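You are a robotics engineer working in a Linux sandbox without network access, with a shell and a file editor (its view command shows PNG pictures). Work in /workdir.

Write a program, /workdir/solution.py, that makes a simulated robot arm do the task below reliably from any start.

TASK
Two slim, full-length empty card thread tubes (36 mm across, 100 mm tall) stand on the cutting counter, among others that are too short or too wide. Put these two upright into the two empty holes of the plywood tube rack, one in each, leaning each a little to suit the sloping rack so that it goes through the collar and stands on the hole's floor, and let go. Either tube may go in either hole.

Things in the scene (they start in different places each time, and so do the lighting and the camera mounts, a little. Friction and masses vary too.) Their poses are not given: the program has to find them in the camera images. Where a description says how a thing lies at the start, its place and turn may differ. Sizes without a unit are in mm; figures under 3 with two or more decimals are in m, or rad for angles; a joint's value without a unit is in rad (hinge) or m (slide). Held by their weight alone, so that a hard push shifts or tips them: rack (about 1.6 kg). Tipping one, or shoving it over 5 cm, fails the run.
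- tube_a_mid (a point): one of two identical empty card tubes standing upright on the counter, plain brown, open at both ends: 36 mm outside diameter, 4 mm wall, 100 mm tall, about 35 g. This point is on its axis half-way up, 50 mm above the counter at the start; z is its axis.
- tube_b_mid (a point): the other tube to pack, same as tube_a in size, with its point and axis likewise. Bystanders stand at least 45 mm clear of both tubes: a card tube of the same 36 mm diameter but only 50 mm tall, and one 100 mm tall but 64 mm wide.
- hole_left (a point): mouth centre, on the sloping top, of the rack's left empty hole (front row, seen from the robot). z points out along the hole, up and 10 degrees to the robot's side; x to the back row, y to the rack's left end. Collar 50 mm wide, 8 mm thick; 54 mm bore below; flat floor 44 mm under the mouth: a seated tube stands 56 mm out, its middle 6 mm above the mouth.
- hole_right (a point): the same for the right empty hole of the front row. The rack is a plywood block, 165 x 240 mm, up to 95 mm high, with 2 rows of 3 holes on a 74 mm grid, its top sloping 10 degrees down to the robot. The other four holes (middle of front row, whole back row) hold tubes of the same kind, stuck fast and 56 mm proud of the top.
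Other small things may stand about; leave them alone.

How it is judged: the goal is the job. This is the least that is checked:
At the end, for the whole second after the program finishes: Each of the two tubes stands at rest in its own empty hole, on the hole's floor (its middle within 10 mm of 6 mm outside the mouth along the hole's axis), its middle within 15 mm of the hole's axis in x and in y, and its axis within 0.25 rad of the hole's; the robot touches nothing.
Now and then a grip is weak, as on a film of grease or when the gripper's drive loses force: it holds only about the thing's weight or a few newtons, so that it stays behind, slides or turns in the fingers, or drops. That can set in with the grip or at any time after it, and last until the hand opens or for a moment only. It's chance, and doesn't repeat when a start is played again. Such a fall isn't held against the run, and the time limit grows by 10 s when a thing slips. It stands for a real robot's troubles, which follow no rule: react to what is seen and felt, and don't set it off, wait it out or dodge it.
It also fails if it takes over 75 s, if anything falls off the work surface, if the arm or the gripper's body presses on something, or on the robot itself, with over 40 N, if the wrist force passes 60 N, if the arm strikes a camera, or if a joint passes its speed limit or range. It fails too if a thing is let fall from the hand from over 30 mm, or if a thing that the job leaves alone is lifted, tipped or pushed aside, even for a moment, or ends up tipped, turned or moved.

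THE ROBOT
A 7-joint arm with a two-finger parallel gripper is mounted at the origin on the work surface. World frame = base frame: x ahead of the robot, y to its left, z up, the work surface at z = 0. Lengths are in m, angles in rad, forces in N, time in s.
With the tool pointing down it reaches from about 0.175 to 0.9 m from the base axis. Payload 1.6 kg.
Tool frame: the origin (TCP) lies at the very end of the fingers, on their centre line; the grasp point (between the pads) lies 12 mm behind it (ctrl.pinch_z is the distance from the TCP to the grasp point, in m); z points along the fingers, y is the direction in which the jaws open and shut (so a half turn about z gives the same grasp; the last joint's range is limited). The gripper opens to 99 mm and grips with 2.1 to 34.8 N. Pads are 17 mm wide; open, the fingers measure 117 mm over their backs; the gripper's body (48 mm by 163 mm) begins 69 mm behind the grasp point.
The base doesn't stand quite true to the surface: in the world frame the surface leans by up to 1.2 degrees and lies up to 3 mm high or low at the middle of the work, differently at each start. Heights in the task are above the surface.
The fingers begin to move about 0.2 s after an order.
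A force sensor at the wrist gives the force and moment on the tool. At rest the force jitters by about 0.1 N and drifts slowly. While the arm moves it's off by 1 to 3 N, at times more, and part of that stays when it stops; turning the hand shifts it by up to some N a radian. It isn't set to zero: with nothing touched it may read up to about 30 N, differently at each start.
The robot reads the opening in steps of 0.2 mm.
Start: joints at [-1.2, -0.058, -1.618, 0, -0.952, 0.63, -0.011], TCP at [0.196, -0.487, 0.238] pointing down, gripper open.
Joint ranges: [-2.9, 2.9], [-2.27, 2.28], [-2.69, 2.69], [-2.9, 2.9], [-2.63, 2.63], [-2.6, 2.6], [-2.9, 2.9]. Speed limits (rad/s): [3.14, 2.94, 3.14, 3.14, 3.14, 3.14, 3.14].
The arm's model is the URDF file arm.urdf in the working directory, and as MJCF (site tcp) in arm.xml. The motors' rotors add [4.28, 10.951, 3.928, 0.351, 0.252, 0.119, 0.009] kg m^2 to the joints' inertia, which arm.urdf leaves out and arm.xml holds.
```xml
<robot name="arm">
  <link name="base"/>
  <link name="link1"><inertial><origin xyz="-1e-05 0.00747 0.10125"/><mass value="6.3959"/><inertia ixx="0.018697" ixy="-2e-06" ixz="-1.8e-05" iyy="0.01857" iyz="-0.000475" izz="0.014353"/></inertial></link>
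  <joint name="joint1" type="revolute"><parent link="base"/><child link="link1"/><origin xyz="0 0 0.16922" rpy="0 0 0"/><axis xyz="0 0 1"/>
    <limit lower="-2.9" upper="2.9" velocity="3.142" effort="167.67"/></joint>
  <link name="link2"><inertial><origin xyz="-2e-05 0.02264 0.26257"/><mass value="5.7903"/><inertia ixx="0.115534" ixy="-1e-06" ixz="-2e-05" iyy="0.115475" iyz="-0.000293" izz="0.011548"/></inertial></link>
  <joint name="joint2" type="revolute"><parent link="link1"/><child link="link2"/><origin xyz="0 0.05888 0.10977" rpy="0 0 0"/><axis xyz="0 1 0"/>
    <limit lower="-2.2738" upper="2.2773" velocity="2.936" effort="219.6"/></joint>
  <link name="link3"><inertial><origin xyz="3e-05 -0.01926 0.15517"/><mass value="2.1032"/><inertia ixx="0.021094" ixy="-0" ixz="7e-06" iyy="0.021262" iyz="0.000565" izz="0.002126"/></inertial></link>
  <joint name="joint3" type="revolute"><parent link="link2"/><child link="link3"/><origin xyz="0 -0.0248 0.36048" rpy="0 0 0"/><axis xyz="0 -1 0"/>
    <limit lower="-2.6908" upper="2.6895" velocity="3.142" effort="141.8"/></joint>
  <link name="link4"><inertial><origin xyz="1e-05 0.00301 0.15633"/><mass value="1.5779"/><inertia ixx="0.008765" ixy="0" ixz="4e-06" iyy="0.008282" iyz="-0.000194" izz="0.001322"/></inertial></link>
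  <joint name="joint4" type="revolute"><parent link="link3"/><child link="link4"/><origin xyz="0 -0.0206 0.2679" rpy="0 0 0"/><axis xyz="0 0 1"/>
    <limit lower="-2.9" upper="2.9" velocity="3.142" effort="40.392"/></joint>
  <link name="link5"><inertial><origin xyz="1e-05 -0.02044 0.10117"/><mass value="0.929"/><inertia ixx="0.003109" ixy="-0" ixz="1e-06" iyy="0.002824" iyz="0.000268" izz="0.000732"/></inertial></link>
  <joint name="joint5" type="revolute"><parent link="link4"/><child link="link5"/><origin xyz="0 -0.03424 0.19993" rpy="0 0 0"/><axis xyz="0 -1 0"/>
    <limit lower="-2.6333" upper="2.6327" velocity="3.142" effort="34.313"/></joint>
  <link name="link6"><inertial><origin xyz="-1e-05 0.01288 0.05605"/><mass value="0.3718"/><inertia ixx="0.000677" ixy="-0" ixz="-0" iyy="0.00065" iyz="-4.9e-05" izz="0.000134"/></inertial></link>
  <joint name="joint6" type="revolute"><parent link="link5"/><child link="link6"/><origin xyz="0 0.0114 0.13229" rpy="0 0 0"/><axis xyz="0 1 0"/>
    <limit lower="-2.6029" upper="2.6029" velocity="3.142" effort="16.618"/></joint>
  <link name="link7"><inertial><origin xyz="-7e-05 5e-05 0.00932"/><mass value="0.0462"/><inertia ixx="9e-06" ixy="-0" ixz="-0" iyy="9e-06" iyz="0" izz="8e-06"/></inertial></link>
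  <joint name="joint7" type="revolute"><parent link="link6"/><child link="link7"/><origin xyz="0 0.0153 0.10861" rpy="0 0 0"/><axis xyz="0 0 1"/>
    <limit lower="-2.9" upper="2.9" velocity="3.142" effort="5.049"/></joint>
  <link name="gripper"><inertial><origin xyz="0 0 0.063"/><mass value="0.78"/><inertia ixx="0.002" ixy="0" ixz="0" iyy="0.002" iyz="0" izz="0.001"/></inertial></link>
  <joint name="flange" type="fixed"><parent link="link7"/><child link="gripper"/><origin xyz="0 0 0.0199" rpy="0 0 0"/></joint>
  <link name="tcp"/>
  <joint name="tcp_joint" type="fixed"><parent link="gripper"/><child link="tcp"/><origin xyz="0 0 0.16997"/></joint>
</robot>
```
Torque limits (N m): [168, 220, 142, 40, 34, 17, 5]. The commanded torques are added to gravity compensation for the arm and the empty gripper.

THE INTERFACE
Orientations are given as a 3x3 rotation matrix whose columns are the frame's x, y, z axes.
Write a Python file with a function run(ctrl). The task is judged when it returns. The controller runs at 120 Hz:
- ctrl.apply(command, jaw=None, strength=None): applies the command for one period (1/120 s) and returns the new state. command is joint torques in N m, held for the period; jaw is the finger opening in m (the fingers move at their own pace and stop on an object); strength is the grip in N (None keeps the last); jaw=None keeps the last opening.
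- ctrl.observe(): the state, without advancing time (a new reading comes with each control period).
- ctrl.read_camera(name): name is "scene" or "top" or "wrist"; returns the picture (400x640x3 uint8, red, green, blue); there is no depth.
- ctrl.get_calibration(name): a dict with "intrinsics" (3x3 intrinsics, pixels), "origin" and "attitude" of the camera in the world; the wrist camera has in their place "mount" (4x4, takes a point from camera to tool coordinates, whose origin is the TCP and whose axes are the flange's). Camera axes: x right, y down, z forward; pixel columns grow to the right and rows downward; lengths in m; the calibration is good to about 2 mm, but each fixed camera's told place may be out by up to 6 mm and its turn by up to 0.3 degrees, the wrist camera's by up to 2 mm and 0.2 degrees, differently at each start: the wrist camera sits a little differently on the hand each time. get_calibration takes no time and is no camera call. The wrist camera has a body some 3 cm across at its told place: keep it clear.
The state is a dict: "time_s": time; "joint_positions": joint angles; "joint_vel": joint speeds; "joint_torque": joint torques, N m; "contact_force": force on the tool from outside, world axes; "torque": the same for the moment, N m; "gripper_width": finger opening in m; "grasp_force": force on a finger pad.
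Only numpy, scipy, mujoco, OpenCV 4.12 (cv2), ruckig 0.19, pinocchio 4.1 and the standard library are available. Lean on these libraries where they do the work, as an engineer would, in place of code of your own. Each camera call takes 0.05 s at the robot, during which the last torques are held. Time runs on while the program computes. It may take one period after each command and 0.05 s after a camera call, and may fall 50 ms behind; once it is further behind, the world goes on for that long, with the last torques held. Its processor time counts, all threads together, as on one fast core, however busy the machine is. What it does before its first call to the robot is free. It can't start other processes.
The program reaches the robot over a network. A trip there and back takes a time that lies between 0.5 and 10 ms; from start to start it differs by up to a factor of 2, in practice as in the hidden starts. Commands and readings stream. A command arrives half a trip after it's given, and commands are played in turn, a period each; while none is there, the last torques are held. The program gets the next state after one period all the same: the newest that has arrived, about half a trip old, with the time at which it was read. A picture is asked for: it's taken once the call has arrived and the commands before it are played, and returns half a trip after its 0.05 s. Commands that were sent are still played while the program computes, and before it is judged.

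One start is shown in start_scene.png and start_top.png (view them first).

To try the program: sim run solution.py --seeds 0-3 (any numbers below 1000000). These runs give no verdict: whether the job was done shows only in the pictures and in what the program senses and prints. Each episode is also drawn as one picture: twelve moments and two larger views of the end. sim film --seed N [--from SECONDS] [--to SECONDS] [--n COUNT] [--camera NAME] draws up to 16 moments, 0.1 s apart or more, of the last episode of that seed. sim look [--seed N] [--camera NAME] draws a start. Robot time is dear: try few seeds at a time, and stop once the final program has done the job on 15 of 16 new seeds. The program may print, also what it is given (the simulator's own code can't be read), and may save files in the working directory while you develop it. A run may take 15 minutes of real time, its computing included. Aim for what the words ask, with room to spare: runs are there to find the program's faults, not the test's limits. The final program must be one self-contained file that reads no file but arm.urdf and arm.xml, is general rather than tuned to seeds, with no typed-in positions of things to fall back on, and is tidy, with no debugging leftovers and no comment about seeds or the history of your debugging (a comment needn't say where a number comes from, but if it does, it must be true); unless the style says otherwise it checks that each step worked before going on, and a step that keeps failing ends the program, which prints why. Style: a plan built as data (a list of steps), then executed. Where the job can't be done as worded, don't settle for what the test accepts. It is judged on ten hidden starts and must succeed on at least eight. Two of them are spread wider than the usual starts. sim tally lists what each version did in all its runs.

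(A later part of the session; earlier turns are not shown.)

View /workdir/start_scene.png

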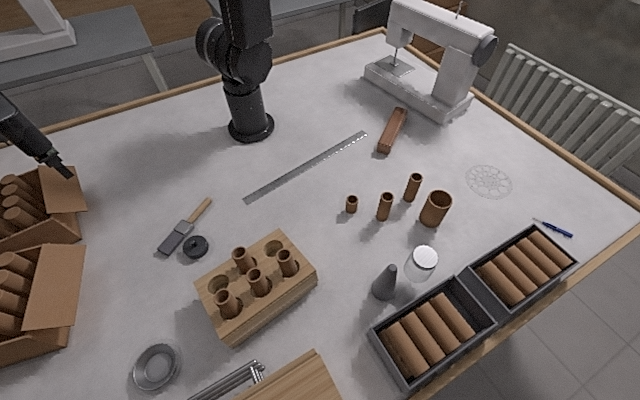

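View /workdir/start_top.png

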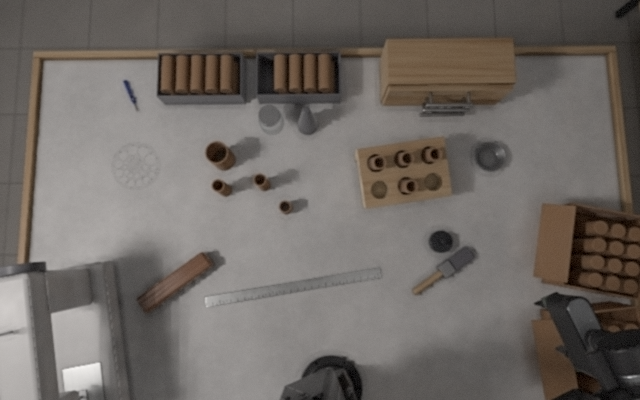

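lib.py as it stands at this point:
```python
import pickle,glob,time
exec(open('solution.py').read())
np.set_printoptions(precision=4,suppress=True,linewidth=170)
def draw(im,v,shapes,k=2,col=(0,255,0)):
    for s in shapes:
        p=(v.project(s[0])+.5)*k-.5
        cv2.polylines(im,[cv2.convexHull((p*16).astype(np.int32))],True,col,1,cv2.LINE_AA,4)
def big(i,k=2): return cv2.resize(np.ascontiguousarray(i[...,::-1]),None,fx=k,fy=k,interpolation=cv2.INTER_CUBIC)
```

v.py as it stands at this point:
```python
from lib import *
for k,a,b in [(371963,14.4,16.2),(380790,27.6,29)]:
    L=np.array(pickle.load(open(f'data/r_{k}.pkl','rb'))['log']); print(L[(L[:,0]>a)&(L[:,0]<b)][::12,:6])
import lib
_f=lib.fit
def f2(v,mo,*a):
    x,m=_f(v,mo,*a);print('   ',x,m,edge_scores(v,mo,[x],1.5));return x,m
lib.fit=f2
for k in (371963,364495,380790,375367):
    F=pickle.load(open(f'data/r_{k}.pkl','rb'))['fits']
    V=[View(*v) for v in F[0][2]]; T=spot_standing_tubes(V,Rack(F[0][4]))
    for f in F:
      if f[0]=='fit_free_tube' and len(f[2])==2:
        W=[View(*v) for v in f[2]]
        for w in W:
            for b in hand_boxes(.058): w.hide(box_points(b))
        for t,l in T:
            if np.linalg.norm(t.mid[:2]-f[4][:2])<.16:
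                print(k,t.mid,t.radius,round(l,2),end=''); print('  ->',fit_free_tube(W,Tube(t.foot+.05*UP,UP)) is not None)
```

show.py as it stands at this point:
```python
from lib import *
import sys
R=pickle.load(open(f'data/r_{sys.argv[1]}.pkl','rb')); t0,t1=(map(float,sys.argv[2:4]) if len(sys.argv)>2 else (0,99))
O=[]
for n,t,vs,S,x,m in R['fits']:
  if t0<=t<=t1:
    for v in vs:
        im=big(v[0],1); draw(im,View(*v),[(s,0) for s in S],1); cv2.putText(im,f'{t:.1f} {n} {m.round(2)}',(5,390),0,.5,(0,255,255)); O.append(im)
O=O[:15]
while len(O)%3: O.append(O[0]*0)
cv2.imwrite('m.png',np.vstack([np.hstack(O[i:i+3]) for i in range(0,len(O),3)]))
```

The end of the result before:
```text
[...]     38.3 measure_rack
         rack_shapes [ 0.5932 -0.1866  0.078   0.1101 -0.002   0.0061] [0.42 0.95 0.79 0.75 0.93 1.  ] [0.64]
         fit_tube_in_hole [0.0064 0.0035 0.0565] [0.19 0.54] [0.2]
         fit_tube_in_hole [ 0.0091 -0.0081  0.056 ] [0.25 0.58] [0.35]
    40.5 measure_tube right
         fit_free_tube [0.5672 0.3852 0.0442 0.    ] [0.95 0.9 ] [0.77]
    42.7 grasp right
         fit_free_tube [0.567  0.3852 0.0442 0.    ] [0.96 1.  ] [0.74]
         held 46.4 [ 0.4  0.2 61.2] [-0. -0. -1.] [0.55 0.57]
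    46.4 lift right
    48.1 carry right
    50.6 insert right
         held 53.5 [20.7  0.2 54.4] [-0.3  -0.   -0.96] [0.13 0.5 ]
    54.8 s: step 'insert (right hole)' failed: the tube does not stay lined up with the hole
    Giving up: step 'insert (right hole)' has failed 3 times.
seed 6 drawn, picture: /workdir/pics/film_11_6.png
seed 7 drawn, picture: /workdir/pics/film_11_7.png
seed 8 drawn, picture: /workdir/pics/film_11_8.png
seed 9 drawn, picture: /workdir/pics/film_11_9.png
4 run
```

```bash
cd /workdir; cat > v.py <<'E'
from lib import *
O=[]
for k in (419849,350174,405591,392219):
    F=pickle.load(open(f'data/r_{k}.pkl','rb'))['fits']
    r=[]
    for v,c in zip(F[0][2],(np.s_[110:270,170:340],np.s_[130:290,300:470])):
        V=View(*v); w=cv2.applyColorMap(np.clip(V.channels[...,1]*800,0,255).astype(np.uint8),2)[...,::-1]
        r+=[big(v[0][c]),big(w[c]),big(np.dstack([V.brown()*255]*3).astype(np.uint8)[c])]
    O.append(np.hstack(r))
cv2.imwrite('g.png',np.vstack(O))
E
python3 v.py; python3 show.py 392219 14 18
```

View /workdir/g.png

View /workdir/m.png

View /workdir/pics/film_11_7.png

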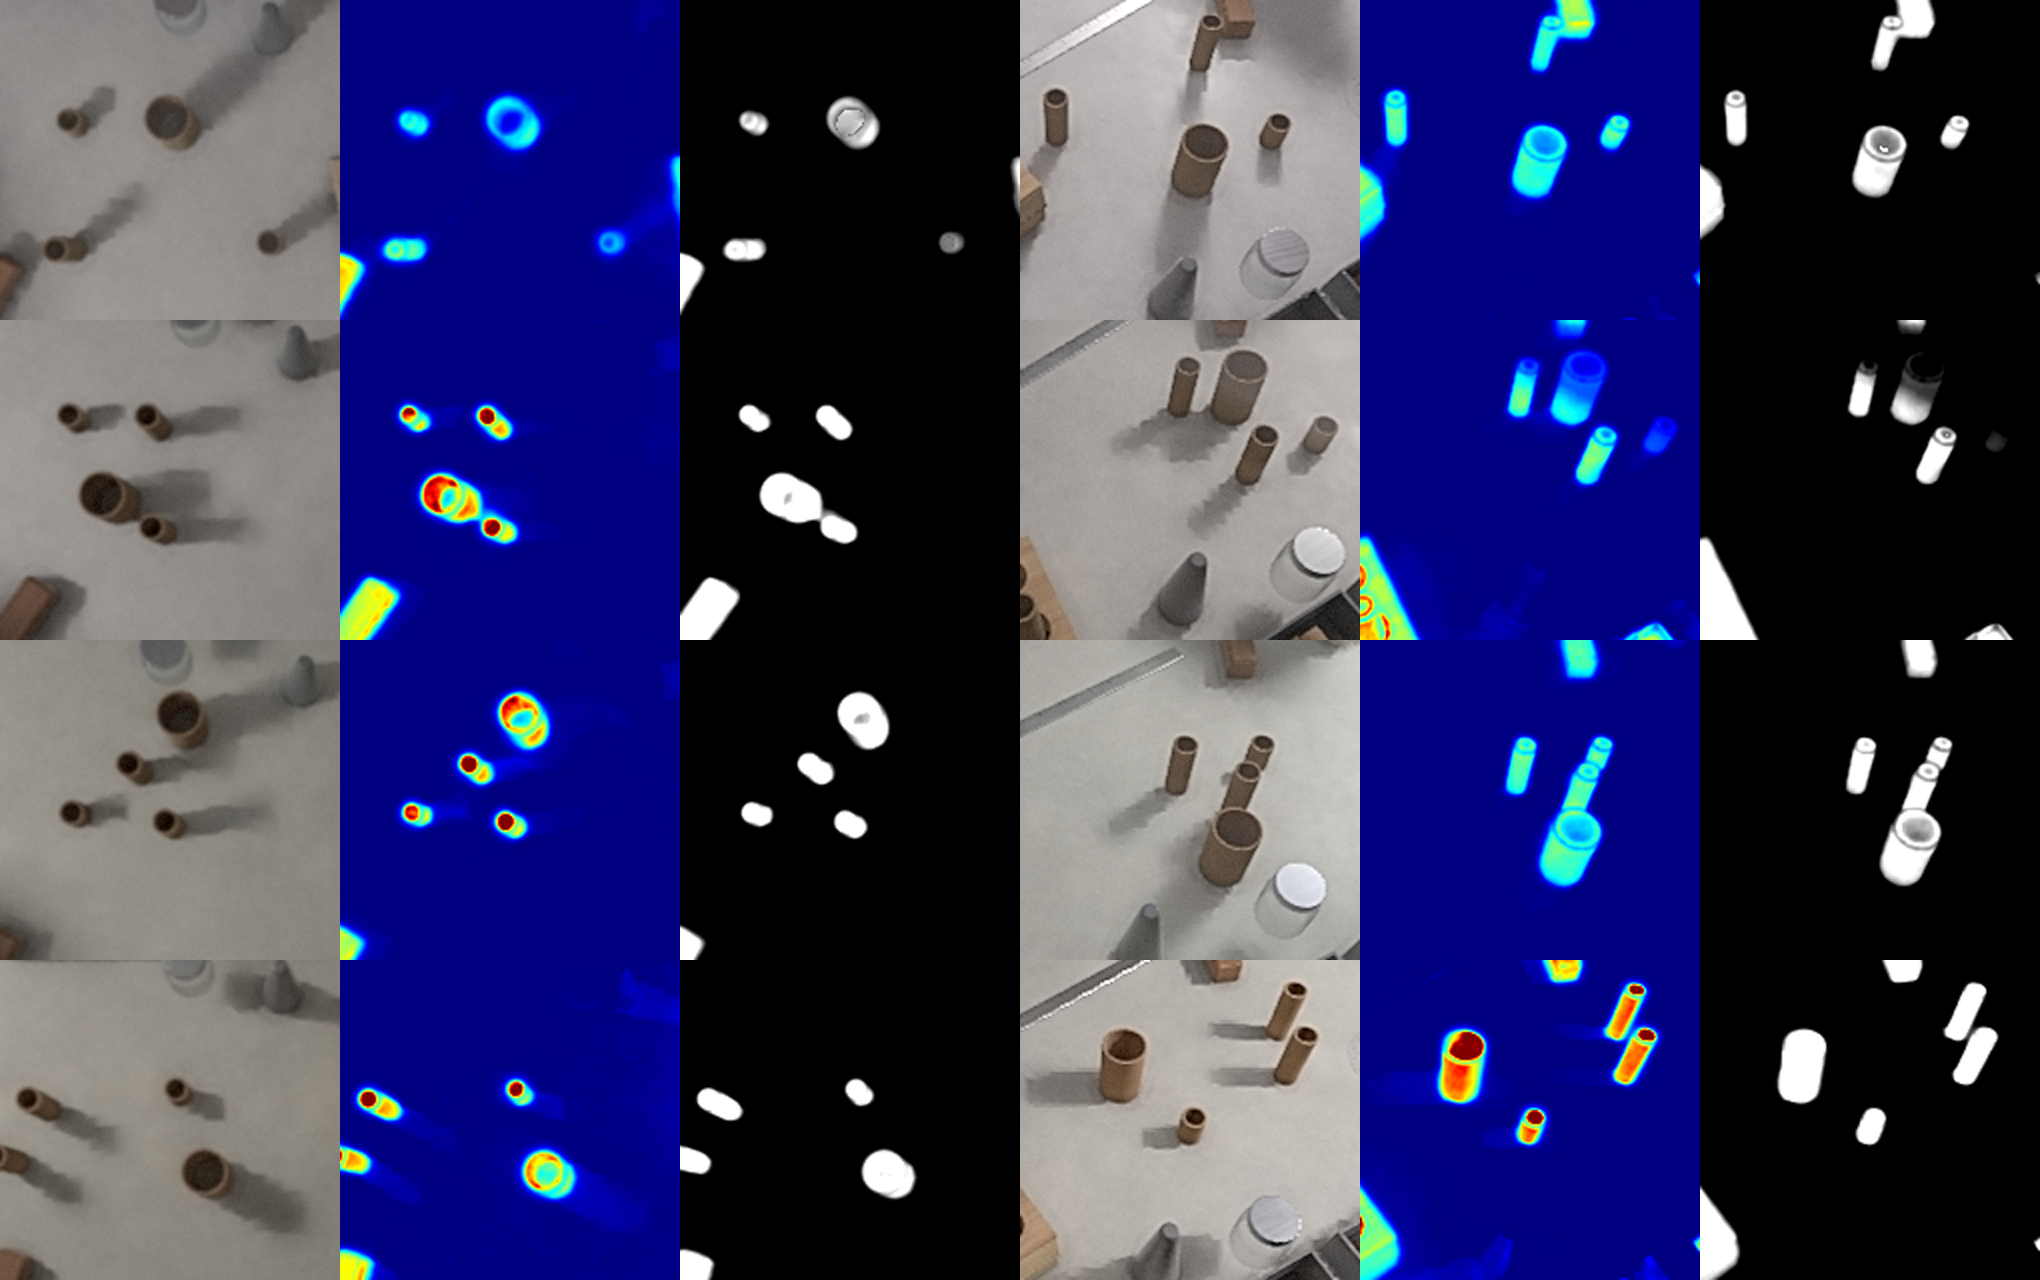

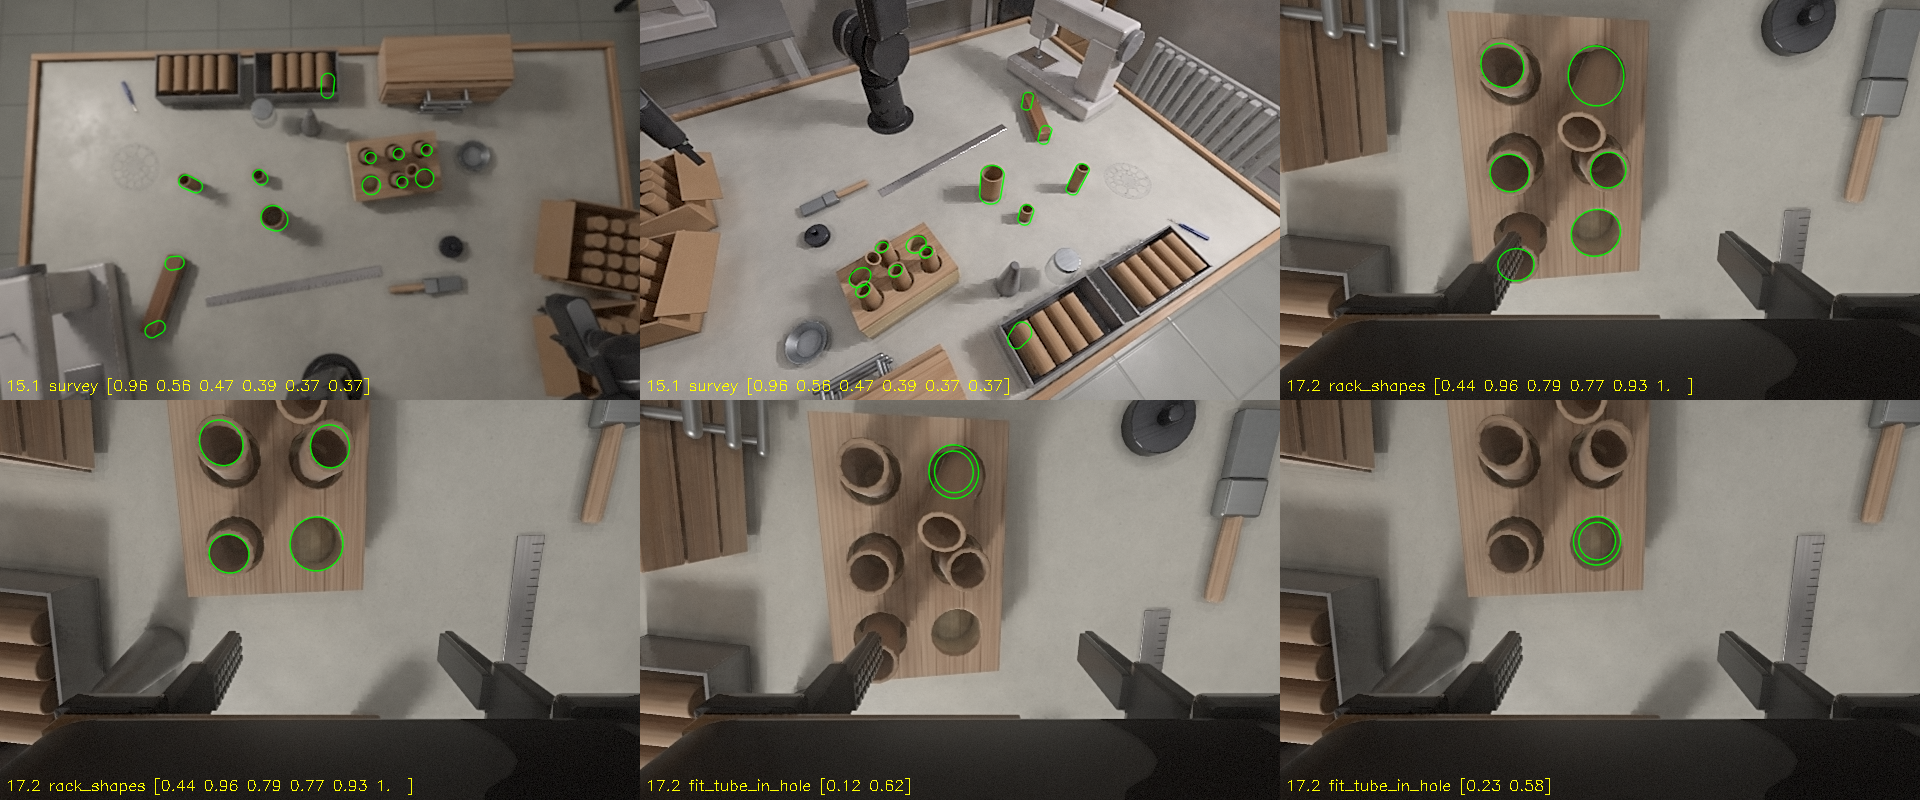

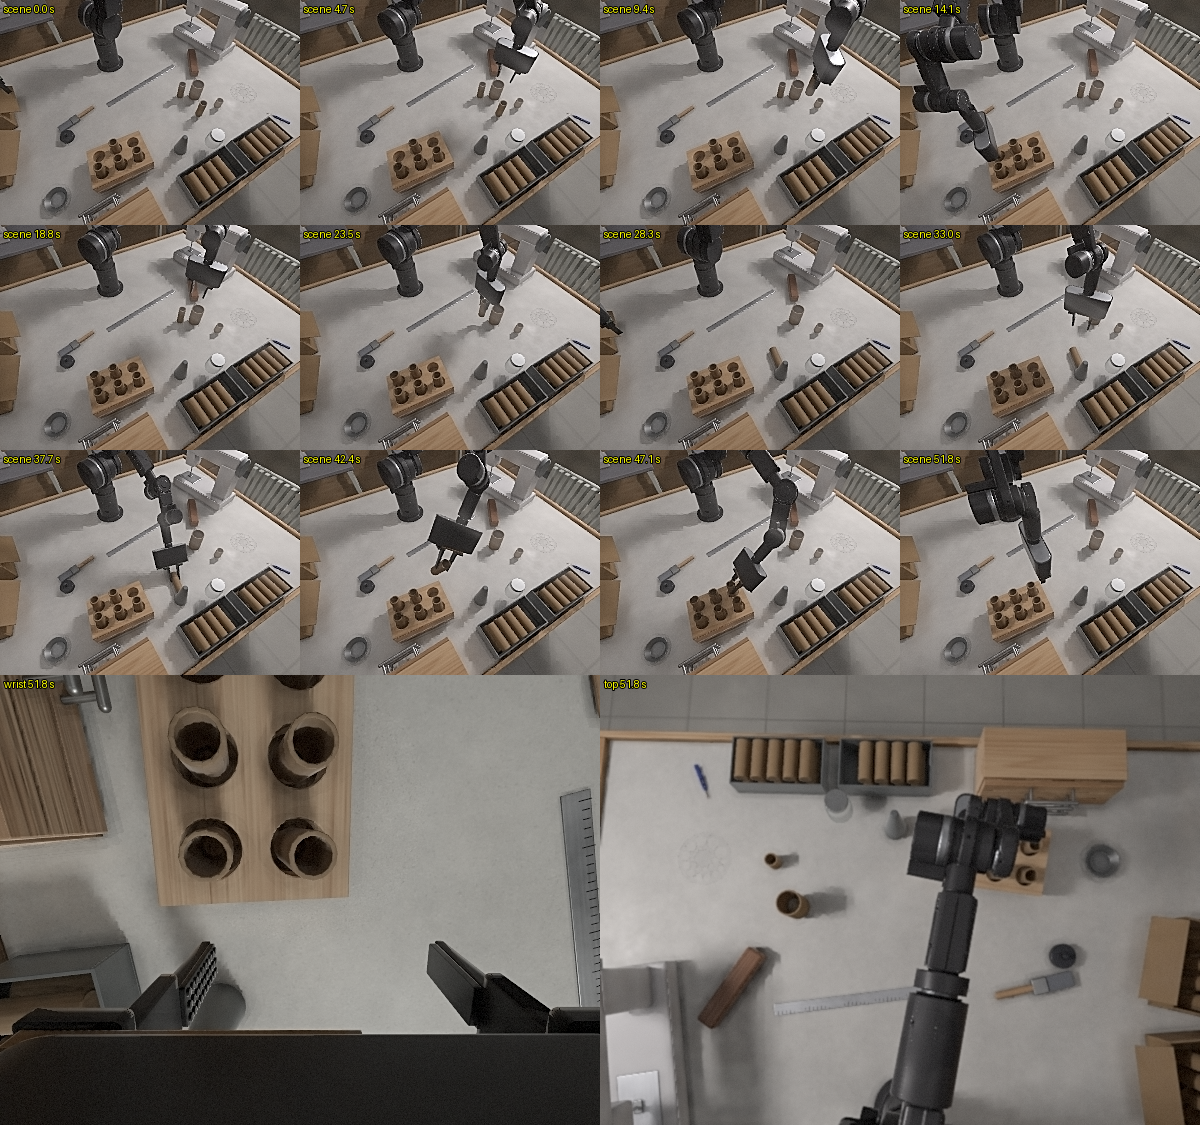

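```bash
cd /workdir; cat > v.py <<'E'
from lib import *
m=mujoco.MjModel.from_xml_path('arm.xml');d=mujoco.MjData(m)
def fk(q): d.qpos[:]=q; mujoco.mj_kinematics(m,d); return np.r_[d.site_xpos[0]]
for k in (350174,419849,371963):
    R=pickle.load(open(f'data/r_{k}.pkl','rb')); L=np.array(R['log'])
    for f in R['fits']:
      if f[0]=='fit_free_tube' and len(f[2])==2 and f[4][2]>.03:
        W=[View(*v) for v in f[2]]; print(k,f[1],f[4],f[5])
        for w in W: print('   ',*fit([w],lambda x:tube_shapes(Tube(x,UP)),f[4][:3],[.01,.01,1e-5]))
        print('  rim',*fit(W,lambda x:tube_shapes(Tube(x,UP))[1:],f[4][:3],[.01,.01,.01]))
        def mo(x):
            T=Tube(x[:3],unit(UP+[x[3],x[4],0]),.018+x[5]); return [(T.rings(),brown_inside),(circle(T.top,T.axis,.014+x[6]),dark_inside)]
        print('  free',*fit(W,mo,np.r_[f[4][:3],0,0,0,0],[.01,.01,.01,.02,.02,.001,.001]))
        g=[i for i in np.where(np.diff(L[:,0])>.04)[0] if L[i,0]<=f[1]+.01][-2:]
        if k==350174:
          for i in g: print((np.array([fk(L[j,6:])-fk(L[i,6:]) for j in (i-20,i-12,i-6,i+1,i+2)])*1e3).round(1).tolist(),(L[[i-20,i-12,i-6,i+1],12]-L[i,12]))
E
python3 v.py; python3 show.py 350174 4 12
```

View /workdir/m.png

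```text
350174 4.8833 [0.6046 0.2483 0.0495 0.    ] [0.4271 0.5312]
    [0.6044 0.2466 0.0495] [0.9167 0.8542]
    [0.6065 0.2474 0.0495] [0.9583 0.9375]
  rim [0.6054 0.2471 0.0546] [0.8854]
  free [ 0.6058  0.2477  0.055  -0.0077 -0.015  -0.0005 -0.0002] [0.9479 0.8854]
[[0.2, -0.3, 0.1], [0.0, 0.0, 0.0], [0.0, -0.0, 0.0], [-0.0, -0.0, 0.0], [0.0, -0.0, 0.0]] [ 0. -0. -0.  0.]
[[0.5, 0.2, -0.1], [-0.0, -0.0, -0.2], [-0.0, -0.0, -0.1], [-0.0, -0.0, -0.0], [-0.0, -0.0, -0.0]] [ 0.  0. -0. -0.]
350174 19.8083 [0.4572 0.2333 0.0523 0.    ] [0.9479 0.8229]
    [0.457  0.2331 0.0523] [0.9583 0.8542]
    [0.4574 0.2334 0.0523] [0.9375 0.8333]
  rim [0.4571 0.2332 0.0532] [0.8438]
  free [ 0.4575  0.2339  0.0536 -0.0066 -0.0143 -0.0004 -0.0002] [0.9896 0.8333]
[[0.2, -0.2, 0.0], [-0.0, 0.0, 0.0], [-0.0, -0.0, -0.0], [0.0, 0.0, 0.0], [0.0, -0.0, 0.0]] [-0. -0.  0.  0.]
[[0.4, 0.3, -0.1], [-0.0, -0.0, -0.1], [0.0, 0.0, -0.1], [0.0, 0.0, 0.0], [0.0, -0.0, 0.0]] [-0. -0. -0. -0.]
419849 4.7667 [0.4138 0.3337 0.0535 0.    ] [0.9167 0.7812]
    [0.4136 0.3336 0.0535] [0.8958 0.75  ]
    [0.4139 0.3338 0.0535] [0.9583 0.8542]
  rim [0.4137 0.3338 0.0547] [0.8125]
  free [ 0.4132  0.3337  0.0547  0.0117 -0.0006 -0.0005 -0.0002] [0.9688 0.8021]
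419849 18.95 [0.4243 0.0547 0.0484 0.    ] [0.7917 0.5833]
    [0.4243 0.0546 0.0484] [1.    0.875]
    [0.4263 0.0547 0.0484] [0.9583 0.8333]
  rim [0.4253 0.0547 0.053 ] [0.8333]
  free [ 0.4248  0.0548  0.0534  0.0134 -0.0048 -0.0005 -0.0002] [0.9896 0.8438]
419849 29.9 [0.4231 0.0545 0.0521 0.    ] [0.9271 0.8333]
    [0.4228 0.0545 0.0521] [0.9375 0.7917]
    [0.4232 0.0545 0.0521] [0.9792 0.875 ]
  rim [0.423  0.0546 0.0532] [0.8333]
  free [ 0.4225  0.0547  0.0536  0.012  -0.0028 -0.0005 -0.0002] [0.9896 0.8438]
371963 5.1417 [0.4386 0.3897 0.0465 0.    ] [0.8125 0.6146]
    [0.4368 0.3879 0.0465] [1.     0.8958]
    [0.4388 0.3896 0.0465] [1.     0.9792]
  rim [0.438  0.3889 0.0521] [0.9167]
  free [ 0.438   0.389   0.0529 -0.002  -0.007  -0.0006 -0.0003] [1.     0.9167]
371963 20.25 [0.5692 0.1707 0.0492 0.    ] [0.9688 0.8021]
    [0.5689 0.1706 0.0492] [0.9583 0.7917]
    [0.5694 0.1706 0.0492] [1.     0.8125]
  rim [0.5691 0.1707 0.0502] [0.8021]
  free [ 0.5693  0.1708  0.0502 -0.0019 -0.0082 -0.0005 -0.0002] [0.9896 0.7708]
```

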